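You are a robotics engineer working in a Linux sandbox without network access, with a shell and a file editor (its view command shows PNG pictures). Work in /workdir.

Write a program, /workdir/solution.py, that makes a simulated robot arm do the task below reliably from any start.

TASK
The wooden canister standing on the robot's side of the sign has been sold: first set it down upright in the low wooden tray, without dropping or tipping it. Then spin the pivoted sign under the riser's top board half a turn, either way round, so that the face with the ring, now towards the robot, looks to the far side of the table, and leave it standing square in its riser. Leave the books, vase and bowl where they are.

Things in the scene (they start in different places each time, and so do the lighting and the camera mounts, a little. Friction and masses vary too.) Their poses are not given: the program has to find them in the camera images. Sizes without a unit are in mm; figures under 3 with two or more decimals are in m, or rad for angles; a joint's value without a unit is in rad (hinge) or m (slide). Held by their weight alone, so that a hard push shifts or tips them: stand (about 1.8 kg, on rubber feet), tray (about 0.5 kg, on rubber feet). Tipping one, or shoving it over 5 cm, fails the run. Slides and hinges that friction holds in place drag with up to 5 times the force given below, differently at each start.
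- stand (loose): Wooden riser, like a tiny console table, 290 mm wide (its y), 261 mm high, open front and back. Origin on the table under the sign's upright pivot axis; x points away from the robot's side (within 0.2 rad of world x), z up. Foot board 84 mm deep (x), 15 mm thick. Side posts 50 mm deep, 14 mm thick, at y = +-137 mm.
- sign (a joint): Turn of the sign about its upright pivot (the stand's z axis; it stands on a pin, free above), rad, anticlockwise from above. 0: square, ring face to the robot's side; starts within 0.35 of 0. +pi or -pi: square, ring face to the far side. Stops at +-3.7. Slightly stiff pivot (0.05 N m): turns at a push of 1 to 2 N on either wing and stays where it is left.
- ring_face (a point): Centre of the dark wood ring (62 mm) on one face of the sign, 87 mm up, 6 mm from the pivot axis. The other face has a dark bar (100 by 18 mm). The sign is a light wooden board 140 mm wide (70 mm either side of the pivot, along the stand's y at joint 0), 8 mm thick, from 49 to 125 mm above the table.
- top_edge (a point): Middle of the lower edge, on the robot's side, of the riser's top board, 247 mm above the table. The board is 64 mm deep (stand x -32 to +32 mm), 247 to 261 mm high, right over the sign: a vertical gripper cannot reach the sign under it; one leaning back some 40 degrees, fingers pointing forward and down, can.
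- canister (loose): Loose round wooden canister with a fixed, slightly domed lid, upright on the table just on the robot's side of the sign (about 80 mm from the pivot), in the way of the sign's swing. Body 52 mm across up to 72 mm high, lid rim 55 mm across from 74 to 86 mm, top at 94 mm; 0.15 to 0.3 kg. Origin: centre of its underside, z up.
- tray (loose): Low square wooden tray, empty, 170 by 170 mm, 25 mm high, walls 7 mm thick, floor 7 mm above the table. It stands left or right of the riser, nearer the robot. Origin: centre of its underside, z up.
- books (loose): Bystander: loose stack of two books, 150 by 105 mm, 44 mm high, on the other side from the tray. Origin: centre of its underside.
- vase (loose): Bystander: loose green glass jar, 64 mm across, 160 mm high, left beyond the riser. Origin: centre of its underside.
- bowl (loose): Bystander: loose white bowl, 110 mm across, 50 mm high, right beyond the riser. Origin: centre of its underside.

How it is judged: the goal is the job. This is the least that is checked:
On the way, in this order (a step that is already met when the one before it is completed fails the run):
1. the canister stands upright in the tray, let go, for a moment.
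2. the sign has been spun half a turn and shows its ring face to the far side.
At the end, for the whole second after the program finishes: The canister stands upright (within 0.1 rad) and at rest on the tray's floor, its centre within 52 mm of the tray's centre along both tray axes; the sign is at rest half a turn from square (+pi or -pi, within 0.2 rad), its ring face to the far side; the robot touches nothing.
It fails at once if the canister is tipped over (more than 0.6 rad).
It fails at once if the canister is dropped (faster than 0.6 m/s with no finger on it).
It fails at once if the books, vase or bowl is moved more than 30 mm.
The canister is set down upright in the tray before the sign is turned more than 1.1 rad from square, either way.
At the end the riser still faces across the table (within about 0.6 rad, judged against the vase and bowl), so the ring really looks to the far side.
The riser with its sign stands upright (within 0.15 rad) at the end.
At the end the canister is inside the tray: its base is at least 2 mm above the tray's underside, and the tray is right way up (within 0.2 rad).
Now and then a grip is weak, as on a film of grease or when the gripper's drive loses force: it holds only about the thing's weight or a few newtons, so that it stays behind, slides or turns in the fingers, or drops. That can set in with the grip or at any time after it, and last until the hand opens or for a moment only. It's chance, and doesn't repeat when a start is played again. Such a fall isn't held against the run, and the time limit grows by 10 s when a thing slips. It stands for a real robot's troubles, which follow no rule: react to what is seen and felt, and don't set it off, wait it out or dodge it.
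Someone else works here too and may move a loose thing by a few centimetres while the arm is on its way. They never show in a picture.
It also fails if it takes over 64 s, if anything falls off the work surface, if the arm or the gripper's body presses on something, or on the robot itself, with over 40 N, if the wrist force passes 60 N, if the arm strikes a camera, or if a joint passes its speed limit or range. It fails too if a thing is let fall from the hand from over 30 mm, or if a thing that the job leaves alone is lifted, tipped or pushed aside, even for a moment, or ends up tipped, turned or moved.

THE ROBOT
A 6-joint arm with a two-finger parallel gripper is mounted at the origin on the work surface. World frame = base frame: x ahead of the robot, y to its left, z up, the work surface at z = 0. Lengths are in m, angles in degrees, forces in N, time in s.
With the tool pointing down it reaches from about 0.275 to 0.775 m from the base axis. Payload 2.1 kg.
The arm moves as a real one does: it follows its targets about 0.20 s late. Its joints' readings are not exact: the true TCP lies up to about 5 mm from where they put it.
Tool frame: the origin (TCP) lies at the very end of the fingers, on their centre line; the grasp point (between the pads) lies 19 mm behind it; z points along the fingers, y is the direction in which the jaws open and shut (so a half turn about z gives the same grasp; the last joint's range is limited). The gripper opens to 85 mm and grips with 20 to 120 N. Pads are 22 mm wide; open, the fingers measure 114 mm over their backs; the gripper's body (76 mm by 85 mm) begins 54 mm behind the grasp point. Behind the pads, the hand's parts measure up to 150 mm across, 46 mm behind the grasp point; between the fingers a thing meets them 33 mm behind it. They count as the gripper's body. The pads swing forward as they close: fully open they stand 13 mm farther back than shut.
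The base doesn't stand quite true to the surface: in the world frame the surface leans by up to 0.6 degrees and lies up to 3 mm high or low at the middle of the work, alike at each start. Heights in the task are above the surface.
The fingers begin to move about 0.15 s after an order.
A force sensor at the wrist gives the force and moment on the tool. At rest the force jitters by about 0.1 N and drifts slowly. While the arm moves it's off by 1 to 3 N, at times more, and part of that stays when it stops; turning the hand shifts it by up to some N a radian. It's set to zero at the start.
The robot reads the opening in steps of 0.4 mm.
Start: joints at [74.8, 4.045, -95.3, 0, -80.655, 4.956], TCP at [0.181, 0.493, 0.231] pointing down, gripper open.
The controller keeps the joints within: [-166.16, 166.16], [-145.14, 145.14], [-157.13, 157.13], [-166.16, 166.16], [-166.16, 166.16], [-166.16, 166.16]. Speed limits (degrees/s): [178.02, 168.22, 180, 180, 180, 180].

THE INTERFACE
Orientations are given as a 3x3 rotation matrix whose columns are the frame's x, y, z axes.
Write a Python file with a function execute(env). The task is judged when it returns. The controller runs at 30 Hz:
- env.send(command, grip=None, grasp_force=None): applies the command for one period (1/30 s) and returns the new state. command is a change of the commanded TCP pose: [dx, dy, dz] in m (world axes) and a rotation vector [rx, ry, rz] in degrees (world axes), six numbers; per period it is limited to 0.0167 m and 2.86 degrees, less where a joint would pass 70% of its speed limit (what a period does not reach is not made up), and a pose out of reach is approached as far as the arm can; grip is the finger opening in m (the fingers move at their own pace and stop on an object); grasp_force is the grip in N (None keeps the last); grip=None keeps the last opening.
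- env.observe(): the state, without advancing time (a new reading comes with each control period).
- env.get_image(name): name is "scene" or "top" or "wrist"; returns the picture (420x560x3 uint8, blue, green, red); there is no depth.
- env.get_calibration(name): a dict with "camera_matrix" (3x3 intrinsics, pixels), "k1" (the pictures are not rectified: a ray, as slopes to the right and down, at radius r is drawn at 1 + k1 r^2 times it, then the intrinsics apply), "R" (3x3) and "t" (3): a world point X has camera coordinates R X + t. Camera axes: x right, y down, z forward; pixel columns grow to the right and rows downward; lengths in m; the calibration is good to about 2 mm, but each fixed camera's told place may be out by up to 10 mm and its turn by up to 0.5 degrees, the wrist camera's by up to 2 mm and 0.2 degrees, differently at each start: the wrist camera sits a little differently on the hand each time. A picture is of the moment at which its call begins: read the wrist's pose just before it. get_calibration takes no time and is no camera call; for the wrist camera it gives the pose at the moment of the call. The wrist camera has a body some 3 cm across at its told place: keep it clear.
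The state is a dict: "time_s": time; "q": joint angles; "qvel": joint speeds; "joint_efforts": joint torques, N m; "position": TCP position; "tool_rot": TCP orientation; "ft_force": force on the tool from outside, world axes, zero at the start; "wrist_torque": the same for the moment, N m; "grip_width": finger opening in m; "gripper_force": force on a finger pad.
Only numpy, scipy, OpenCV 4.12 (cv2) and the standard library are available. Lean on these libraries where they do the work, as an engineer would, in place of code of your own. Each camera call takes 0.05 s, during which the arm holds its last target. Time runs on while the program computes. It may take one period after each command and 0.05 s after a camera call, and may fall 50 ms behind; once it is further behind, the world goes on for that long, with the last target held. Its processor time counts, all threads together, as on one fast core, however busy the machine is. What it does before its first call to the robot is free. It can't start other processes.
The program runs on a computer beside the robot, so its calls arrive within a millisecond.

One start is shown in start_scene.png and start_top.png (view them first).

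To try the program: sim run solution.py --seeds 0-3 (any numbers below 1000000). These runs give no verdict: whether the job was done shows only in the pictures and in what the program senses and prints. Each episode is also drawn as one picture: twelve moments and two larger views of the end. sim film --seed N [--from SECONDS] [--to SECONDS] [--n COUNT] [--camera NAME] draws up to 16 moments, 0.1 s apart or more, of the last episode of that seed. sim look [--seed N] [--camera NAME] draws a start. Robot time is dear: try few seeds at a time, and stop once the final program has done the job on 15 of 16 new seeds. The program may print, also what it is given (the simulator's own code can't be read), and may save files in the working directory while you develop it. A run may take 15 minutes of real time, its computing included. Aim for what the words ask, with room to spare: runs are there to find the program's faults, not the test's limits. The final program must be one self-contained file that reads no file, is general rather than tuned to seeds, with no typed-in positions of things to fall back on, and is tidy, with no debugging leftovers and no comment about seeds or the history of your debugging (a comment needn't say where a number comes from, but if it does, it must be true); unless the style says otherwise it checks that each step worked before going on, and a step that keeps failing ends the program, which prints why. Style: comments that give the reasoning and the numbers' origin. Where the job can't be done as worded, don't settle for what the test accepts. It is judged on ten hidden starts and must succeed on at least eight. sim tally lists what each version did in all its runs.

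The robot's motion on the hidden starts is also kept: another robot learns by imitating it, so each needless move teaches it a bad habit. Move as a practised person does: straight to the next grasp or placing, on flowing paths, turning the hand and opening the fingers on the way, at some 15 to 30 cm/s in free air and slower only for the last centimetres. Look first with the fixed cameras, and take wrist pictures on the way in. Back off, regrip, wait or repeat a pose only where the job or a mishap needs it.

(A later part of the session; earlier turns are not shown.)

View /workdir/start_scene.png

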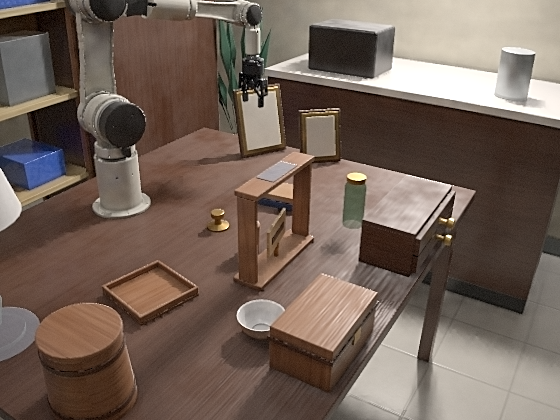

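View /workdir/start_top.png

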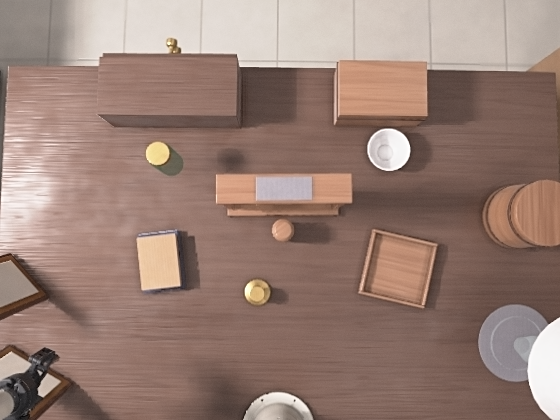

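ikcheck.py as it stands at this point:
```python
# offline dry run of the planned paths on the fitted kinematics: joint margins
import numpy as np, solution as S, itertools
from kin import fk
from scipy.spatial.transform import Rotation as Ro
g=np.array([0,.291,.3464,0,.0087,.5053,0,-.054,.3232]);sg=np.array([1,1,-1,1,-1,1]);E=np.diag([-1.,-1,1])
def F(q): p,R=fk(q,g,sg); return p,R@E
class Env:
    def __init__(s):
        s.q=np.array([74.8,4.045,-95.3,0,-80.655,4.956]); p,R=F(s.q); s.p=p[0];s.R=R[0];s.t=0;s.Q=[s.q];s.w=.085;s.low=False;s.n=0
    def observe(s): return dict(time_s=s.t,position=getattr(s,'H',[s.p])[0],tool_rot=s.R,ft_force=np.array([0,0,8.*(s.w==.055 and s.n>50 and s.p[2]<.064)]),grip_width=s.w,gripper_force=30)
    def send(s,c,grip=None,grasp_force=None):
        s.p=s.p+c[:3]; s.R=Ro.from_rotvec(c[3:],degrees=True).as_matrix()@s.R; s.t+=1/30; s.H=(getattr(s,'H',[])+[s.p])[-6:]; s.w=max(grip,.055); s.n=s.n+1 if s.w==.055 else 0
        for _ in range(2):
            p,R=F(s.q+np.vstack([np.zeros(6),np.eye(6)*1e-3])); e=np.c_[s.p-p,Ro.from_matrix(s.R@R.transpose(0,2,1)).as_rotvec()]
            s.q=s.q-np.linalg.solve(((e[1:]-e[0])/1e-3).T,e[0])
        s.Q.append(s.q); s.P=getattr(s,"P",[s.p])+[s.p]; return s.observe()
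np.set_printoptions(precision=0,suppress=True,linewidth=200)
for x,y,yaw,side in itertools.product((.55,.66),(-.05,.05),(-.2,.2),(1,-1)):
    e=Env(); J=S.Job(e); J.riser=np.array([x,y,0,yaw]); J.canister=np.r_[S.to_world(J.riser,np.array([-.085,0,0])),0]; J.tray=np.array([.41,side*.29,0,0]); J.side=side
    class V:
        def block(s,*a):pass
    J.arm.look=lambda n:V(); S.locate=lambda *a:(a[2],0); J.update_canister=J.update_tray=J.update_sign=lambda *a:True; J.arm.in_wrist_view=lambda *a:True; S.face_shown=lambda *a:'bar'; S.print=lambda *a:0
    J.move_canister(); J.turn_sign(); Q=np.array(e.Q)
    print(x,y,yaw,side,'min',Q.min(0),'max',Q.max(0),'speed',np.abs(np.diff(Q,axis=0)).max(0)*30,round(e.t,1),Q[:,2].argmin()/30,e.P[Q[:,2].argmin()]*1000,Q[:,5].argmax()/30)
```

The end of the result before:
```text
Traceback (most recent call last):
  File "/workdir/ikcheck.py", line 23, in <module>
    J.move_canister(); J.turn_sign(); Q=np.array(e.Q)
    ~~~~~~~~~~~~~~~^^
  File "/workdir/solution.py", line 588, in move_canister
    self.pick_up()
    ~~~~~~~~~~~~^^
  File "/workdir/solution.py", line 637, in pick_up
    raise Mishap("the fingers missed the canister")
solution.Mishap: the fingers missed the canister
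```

```bash
cd /workdir; wc -l solution.py; sed -i 's/gripper_force=30/gripper_force=30*(s.w==.055)/' ikcheck.py; python3 ikcheck.py
```

```text
855 solution.py
Traceback (most recent call last):
  File "/workdir/ikcheck.py", line 23, in <module>
    J.move_canister(); J.turn_sign(); Q=np.array(e.Q)
    ~~~~~~~~~~~~~~~^^
  File "/workdir/solution.py", line 588, in move_canister
    self.pick_up()
    ~~~~~~~~~~~~^^
  File "/workdir/solution.py", line 639, in pick_up
    self.update_canister(arm.look("wrist"), 0.008, height_spread=0.1 * MM)
    ~~~~~~~~~~~~~~~~~~~~^^^^^^^^^^^^^^^^^^^^^^^^^^^^^^^^^^^^^^^^^^^^^^^^^^
TypeError: <lambda>() got an unexpected keyword argument 'height_spread'
```

```bash
cd /workdir; sed -i 's/update_sign=lambda \*a:True/update_sign=lambda *a,**k:True/' ikcheck.py; python3 ikcheck.py && cat solution.py wrap.py > dev.py && sim run dev.py --seeds 6-7 && for f in $(ls -t runs|head -2); do python3 show.py runs/$f; cp pics/a.png pics/r_$f.png; done; ls -t runs
```

```text
0.55 -0.05 -0.2 1 min [  -6.  -49. -152.  -39.  -81.    1.] max [ 75.   4. -95.   0. -11. 107.] speed [42. 51. 46. 47. 41. 56.] 12.6 7.4 [433. 136. 120.] 8.266666666666667
0.55 -0.05 -0.2 -1 min [ -29.  -49. -151.  -12.  -81.  -92.] max [ 75.   4. -95.   2. -12.  16.] speed [42. 50. 46. 35. 41. 77.] 12.4 7.366666666666666 [ 434. -143.  115.] 1.2666666666666666
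0.55 -0.05 0.2 1 min [ -13.  -50. -153.   -6.  -81.   -1.] max [ 75.   4. -95.  15. -12.  93.] speed [43. 52. 45. 46. 41. 65.] 13.1 7.966666666666667 [427.  91. 118.] 9.9
0.55 -0.05 0.2 -1 min [ -38.  -50. -152.   -6.  -81. -110.] max [ 75.   4. -95.  26. -11.  17.] speed [43. 52. 45. 35. 41. 69.] 12.1 9.633333333333333 [461. -16. 100.] 1.2666666666666666
0.55 0.05 -0.2 1 min [   5.  -42. -153.  -51.  -81.    5.] max [ 75.   4. -95.   0. -11. 154.] speed [36. 52. 46. 52. 41. 88.] 11.8 9.166666666666666 [462.  31. 100.] 7.566666666666666
0.55 0.05 -0.2 -1 min [ -29.  -45. -155.  -42.  -81.  -91.] max [ 75.   4. -95.   1. -12.  35.] speed [39. 53. 46. 56. 41. 70.] 12.6 7.6 [430. -81. 116.] 3.033333333333333
0.55 0.05 0.2 1 min [   2.  -45. -150.   -5.  -81.   -1.] max [ 75.   4. -95.   4. -12.  92.] speed [39. 50. 46. 23. 41. 71.] 12.2 12.2 [457.  94. 115.] 9.033333333333333
0.55 0.05 0.2 -1 min [ -34.  -45. -151.   -5.  -81.  -92.] max [ 75.   4. -95.  15. -12.  14.] speed [39. 51. 46. 32. 41. 61.] 12.5 9.866666666666667 [462.  68. 100.] 1.2
0.66 -0.05 -0.2 1 min [  -5.  -32. -147.  -39.  -81.    1.] max [ 75.  14. -95.   0. -11. 101.] speed [36. 43. 39. 48. 38. 56.] 13.0 7.033333333333333 [399. 249. 128.] 12.966666666666667
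0.66 -0.05 -0.2 -1 min [ -29.  -33. -145.   -9.  -81.  -91.] max [ 75.  13. -95.   1. -12.  10.] speed [36. 44. 39. 27. 38. 84.] 12.8 6.766666666666667 [ 397. -253.  128.] 0.9666666666666667
0.66 -0.05 0.2 1 min [  -9.  -34. -146.   -5.  -81.   -5.] max [ 75.  12. -95.  11. -11.  92.] speed [37. 45. 39. 33. 38. 77.] 13.4 7.4 [409. 222. 128.] 10.266666666666667
0.66 -0.05 0.2 -1 min [ -39.  -32. -140.   -5.  -81. -104.] max [ 75.  15. -95.  30. -13.  10.] speed [37. 39. 39. 33. 38. 55.] 12.5 6.666666666666667 [ 391. -266.  127.] 1.0
0.66 0.05 -0.2 1 min [   4.  -27. -145.  -47.  -81.    5.] max [ 75.  15. -95.   0. -12. 145.] speed [36. 39. 37. 58. 38. 74.] 12.2 6.266666666666667 [387. 274. 126.] 7.9
0.66 0.05 -0.2 -1 min [ -29.  -35. -147.  -39.  -81.  -91.] max [ 75.  12. -95.   1. -12.  27.] speed [32. 45. 37. 46. 38. 82.] 12.9 7.1 [ 422. -202.  127.] 3.2666666666666666
0.66 0.05 0.2 1 min [   2.  -33. -145.   -4.  -81.   -4.] max [ 75.  13. -95.   7. -11.  91.] speed [35. 44. 38. 25. 38. 78.] 12.6 6.533333333333333 [392. 260. 128.] 9.466666666666667
0.66 0.05 0.2 -1 min [ -34.  -32. -144.   -4.  -81.  -91.] max [ 75.  14. -95.  15. -12.   8.] speed [35. 43. 38. 31. 38. 65.] 12.8 6.9 [ 408. -236.  128.] 0.9333333333333333
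seed 6: ran (11.76 s, 0.12 s of it while the program computed)
  peaks (forces smoothed over 0.04 s; joint_speed as a share of its limit): {'wrist_N': 16.53, 'joint_speed': 0.27}
  printed:
    While trying to put the canister in the tray: the canister is not seen standing where it was let go.
    While trying to put the canister in the tray: the canister is not seen standing upright.
    While trying to put the canister in the tray: the canister is not where it was expected.
    While trying to put the canister in the tray: the canister is not seen standing upright.
    Giving up: 4 tries to put the canister in the tray failed, as told above.
    /workdir/runs/3607.pkl
seed 7: ran (11.5 s, 0.13 s of it while the program computed)
  peaks (forces smoothed over 0.04 s; joint_speed as a share of its limit): {'wrist_N': 18.3, 'joint_speed': 0.21}
  printed:
    While trying to put the canister in the tray: the canister is not seen standing where it was let go.
    While trying to put the canister in the tray: the canister is not where it was expected.
    While trying to put the canister in the tray: the canister is not seen standing upright.
    While trying to put the canister in the tray: the canister is not seen standing upright.
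    Giving up: 4 tries to put the canister in the tray failed, as told above.
    /workdir/runs/2608.pkl
seed 6 drawn, picture: /workdir/pics/film_17_6.png
seed 7 drawn, picture: /workdir/pics/film_17_7.png
2 run
0 0.0 riser_outline [ 0.5999 -0.0166  0.0004 -0.0446] 0.9924
0 0.0 canister_outline [ 0.5239 -0.0075  0.0003 -0.0041] 1.0
0 0.0 tray_outline [0.4223 0.3244 0.     0.2392] 0.4625
0 0.0 tray_outline [ 0.4093 -0.2948 -0.0021  0.2159] 1.0
0 0.0 >pick_up 0.0
1 2.34 canister_outline [ 0.525  -0.0009 -0.0012 -0.0041] 0.8235
1 2.34 locate_riser_and_sign [ 0.599  -0.0096  0.0008 -0.0391] -0.0452 0.0
2 2.62 canister_outline [ 0.5248 -0.0014 -0.0023 -0.004 ] 0.9765
2 2.62 locate_riser_and_sign [ 0.6    -0.0098 -0.0022 -0.0404] -0.0336 0.8529
3 2.88 canister_outline [ 0.5246 -0.0017 -0.0024 -0.004 ] 0.9882
3 2.88 locate_riser_and_sign [ 0.6    -0.0103 -0.0027 -0.0407] -0.0293 0.7959
4 3.12 canister_outline [ 0.5247 -0.0022 -0.0027 -0.004 ] 0.9592
4 3.12 locate_riser_and_sign [ 0.6001 -0.0101 -0.0019 -0.0405] -0.0414 0.8364
5 3.38 canister_outline [ 0.525  -0.0024 -0.0034 -0.004 ] 0.9062
5 3.38 locate_riser_and_sign [ 0.6004 -0.0106 -0.0021 -0.0374] -0.047 0.7879
6 4.19 canister_outline [ 0.525  -0.0024 -0.0034 -0.004 ] 0.0
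6 4.19 >carry 4.19
7 4.44 canister_outline [ 0.5251 -0.0025 -0.0064  0.    ] 0.0
8 4.69 canister_outline [ 0.5227 -0.0027  0.0034  0.    ] 0.0
9 4.94 canister_outline [ 0.524  -0.0046  0.0072  0.    ] 0.0
10 5.19 canister_outline [ 0.5138 -0.0298  0.0163  0.    ] 0.0
11 5.44 canister_outline [ 0.4963 -0.0735  0.0383  0.    ] 0.0
12 5.69 canister_outline [ 0.4783 -0.1191  0.0389  0.    ] 0.0
13 5.94 canister_outline [ 0.4603 -0.1644  0.0392  0.    ] 0.0
14 6.19 canister_outline [ 0.4418 -0.2095  0.0393  0.    ] 0.0
14 6.19 tray_outline [ 0.4093 -0.2828 -0.0021  0.2159] 0.0
15 6.44 canister_outline [ 0.4244 -0.2533  0.0182  0.    ] 0.0
15 6.44 tray_outline [ 0.4091 -0.2869 -0.0021  0.2211] 1.0
15 6.44 >set_down 6.62
15 6.44 >let_go 7.36
16 8.03 canister_outline [ 0.429  -0.3011  0.0053 -0.    ] 0.1512
16 8.03 >find_canister_again 8.03
17 8.41 canister_outline [ 0.3701 -0.3234  0.0047 -0.    ] 0.4222
17 8.41 canister_outline [ 0.3701 -0.3234  0.0047 -0.    ] 0.4222
18 8.46 canister_outline [ 0.4777 -0.3226  0.0048  0.    ] 0.6471
18 8.46 canister_outline [ 0.4777 -0.3226  0.0048  0.    ] 0.6471
18 8.46 >find_canister_again 8.46
19 8.51 canister_outline [ 0.4252 -0.2317  0.0051 -0.    ] 0.1489
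19 8.51 canister_outline [ 0.4252 -0.2317  0.0051 -0.    ] 0.1489
20 8.56 canister_outline [ 0.4777 -0.3225  0.0049 -0.    ] 0.6824
20 8.56 canister_outline [ 0.4777 -0.3226  0.0049 -0.    ] 0.6706
20 8.56 >pick_up 8.56
21 8.84 canister_outline [ 0.4827 -0.3304  0.0054 -0.    ] 0.2588
22 9.12 canister_outline [ 0.4497 -0.3125  0.0046 -0.    ] 0.1882
23 9.41 canister_outline [ 0.4654 -0.284   0.0054 -0.    ] 0.2703
23 9.41 >find_canister_again 9.49
23 9.41 >let_go 9.49
24 10.26 canister_outline [ 0.4778 -0.3141  0.0045  0.    ] 0.4824
24 10.26 canister_outline [ 0.4778 -0.3141  0.0045  0.    ] 0.4824
25 10.31 canister_outline [ 0.4734 -0.3034  0.0048 -0.    ] 0.5571
25 10.31 canister_outline [ 0.4734 -0.3034  0.0048 -0.    ] 0.5571
[ -29.9995  -36.6844 -144.9554   -4.4586  -80.6558   -1.4879] [ 74.8013   4.0461 -95.3245   0.9943 -16.0973  11.2021]
0 0.0 riser_outline [ 0.6067  0.0282 -0.0002 -0.1068] 0.922
0 0.0 canister_outline [ 0.5274  0.053  -0.0002 -0.0022] 0.9647
0 0.0 tray_outline [ 0.4564  0.2986 -0.0036 -0.1258] 0.9625
0 0.0 tray_outline [ 0.4444 -0.3408 -0.      0.0431] 0.4375
0 0.0 >pick_up 0.0
1 2.18 canister_outline [ 0.5263  0.0585 -0.0023 -0.0022] 0.9294
1 2.18 locate_riser_and_sign [ 0.6053  0.0359 -0.0009 -0.099 ] 0.0093 0.0
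2 2.43 canister_outline [ 0.5261  0.0583 -0.0025 -0.0022] 0.9412
2 2.43 locate_riser_and_sign [ 0.6068  0.0357 -0.0039 -0.1185] 0.0264 0.8621
3 2.68 canister_outline [ 0.526   0.0581 -0.0025 -0.0022] 0.9529
3 2.68 locate_riser_and_sign [ 0.6062  0.0354 -0.0031 -0.1119] 0.0191 0.8228
4 2.93 canister_outline [ 0.5262  0.0577 -0.0028 -0.0022] 0.8776
4 2.93 locate_riser_and_sign [ 0.6067  0.0349 -0.0037 -0.1001] 0.0096 0.7753
5 3.18 canister_outline [ 0.5264  0.0575 -0.0028 -0.0022] 0.9091
5 3.18 locate_riser_and_sign [ 0.6067  0.0348 -0.0036 -0.0937] 0.0027 0.7412
6 4.03 canister_outline [ 0.5224  0.0615 -0.0028 -0.0022] 0.0
6 4.03 >carry 4.03
7 4.32 canister_outline [ 0.5264  0.0575 -0.0058  0.    ] 0.0
8 4.57 canister_outline [0.5248 0.0571 0.005  0.    ] 0.0
9 4.82 canister_outline [0.5254 0.0616 0.0259 0.    ] 0.0
10 5.07 canister_outline [0.5161 0.0932 0.0352 0.    ] 0.0
11 5.32 canister_outline [0.5026 0.1393 0.0386 0.    ] 0.0
12 5.57 canister_outline [0.4885 0.1861 0.0388 0.    ] 0.0
12 5.57 tray_outline [ 0.4504  0.2746 -0.0036 -0.1258] 0.0
13 5.82 canister_outline [0.4745 0.2328 0.0384 0.    ] 0.0
13 5.82 tray_outline [ 0.452   0.2737 -0.0036 -0.1219] 0.8966
14 6.07 canister_outline [0.4629 0.2736 0.0361 0.    ] 0.0
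14 6.07 tray_outline [ 0.4553  0.3013 -0.0018 -0.1233] 0.9167
15 6.32 canister_outline [0.4565 0.2832 0.0281 0.    ] 0.0
15 6.32 tray_outline [ 0.4548  0.3007 -0.0004 -0.1232] 1.0
15 6.32 >set_down 6.47
15 6.32 >let_go 7.07
16 7.73 canister_outline [ 0.4717  0.3122  0.0067 -0.    ] 0.3256
16 7.73 >find_canister_again 7.73
17 8.12 canister_outline [0.4576 0.3032 0.0066 0.    ] 0.8235
17 8.12 canister_outline [0.454  0.3046 0.0063 0.    ] 0.6353
18 8.17 canister_outline [0.5089 0.2318 0.0066 0.    ] 0.6824
18 8.17 canister_outline [0.509  0.2317 0.0066 0.    ] 0.6941
18 8.17 >pick_up 8.17
19 8.42 canister_outline [0.4983 0.1967 0.0066 0.    ] 0.3846
20 8.67 canister_outline [0.453  0.1997 0.0065 0.    ] 0.0
21 8.92 canister_outline [0.4654 0.1969 0.0065 0.    ] 0.5294
21 8.92 >find_canister_again 9.13
21 8.92 >let_go 9.13
22 9.9 canister_outline [0.5008 0.2352 0.0061 0.    ] 0.6118
22 9.9 canister_outline [0.5008 0.2352 0.0061 0.    ] 0.6118
23 9.95 canister_outline [0.5099 0.235  0.0064 0.    ] 0.6353
23 9.95 canister_outline [0.5099 0.235  0.0064 0.    ] 0.6353
23 9.95 >find_canister_again 9.95
24 10.0 canister_outline [0.5001 0.2358 0.0059 0.    ] 0.5412
24 10.0 canister_outline [0.5001 0.2358 0.0059 0.    ] 0.5412
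25 10.05 canister_outline [0.5097 0.2336 0.0064 0.    ] 0.6471
25 10.05 canister_outline [0.5097 0.2336 0.0064 0.    ] 0.6471
[  11.7663  -32.5074 -138.9444  -24.6219  -80.6557    4.0255] [ 74.8015   4.0467 -95.3255   0.0057 -15.928   33.524 ]
3607.pkl
2608.pkl
1485.pkl
225.pkl
```

View /workdir/pics/r_2608.pkl.png

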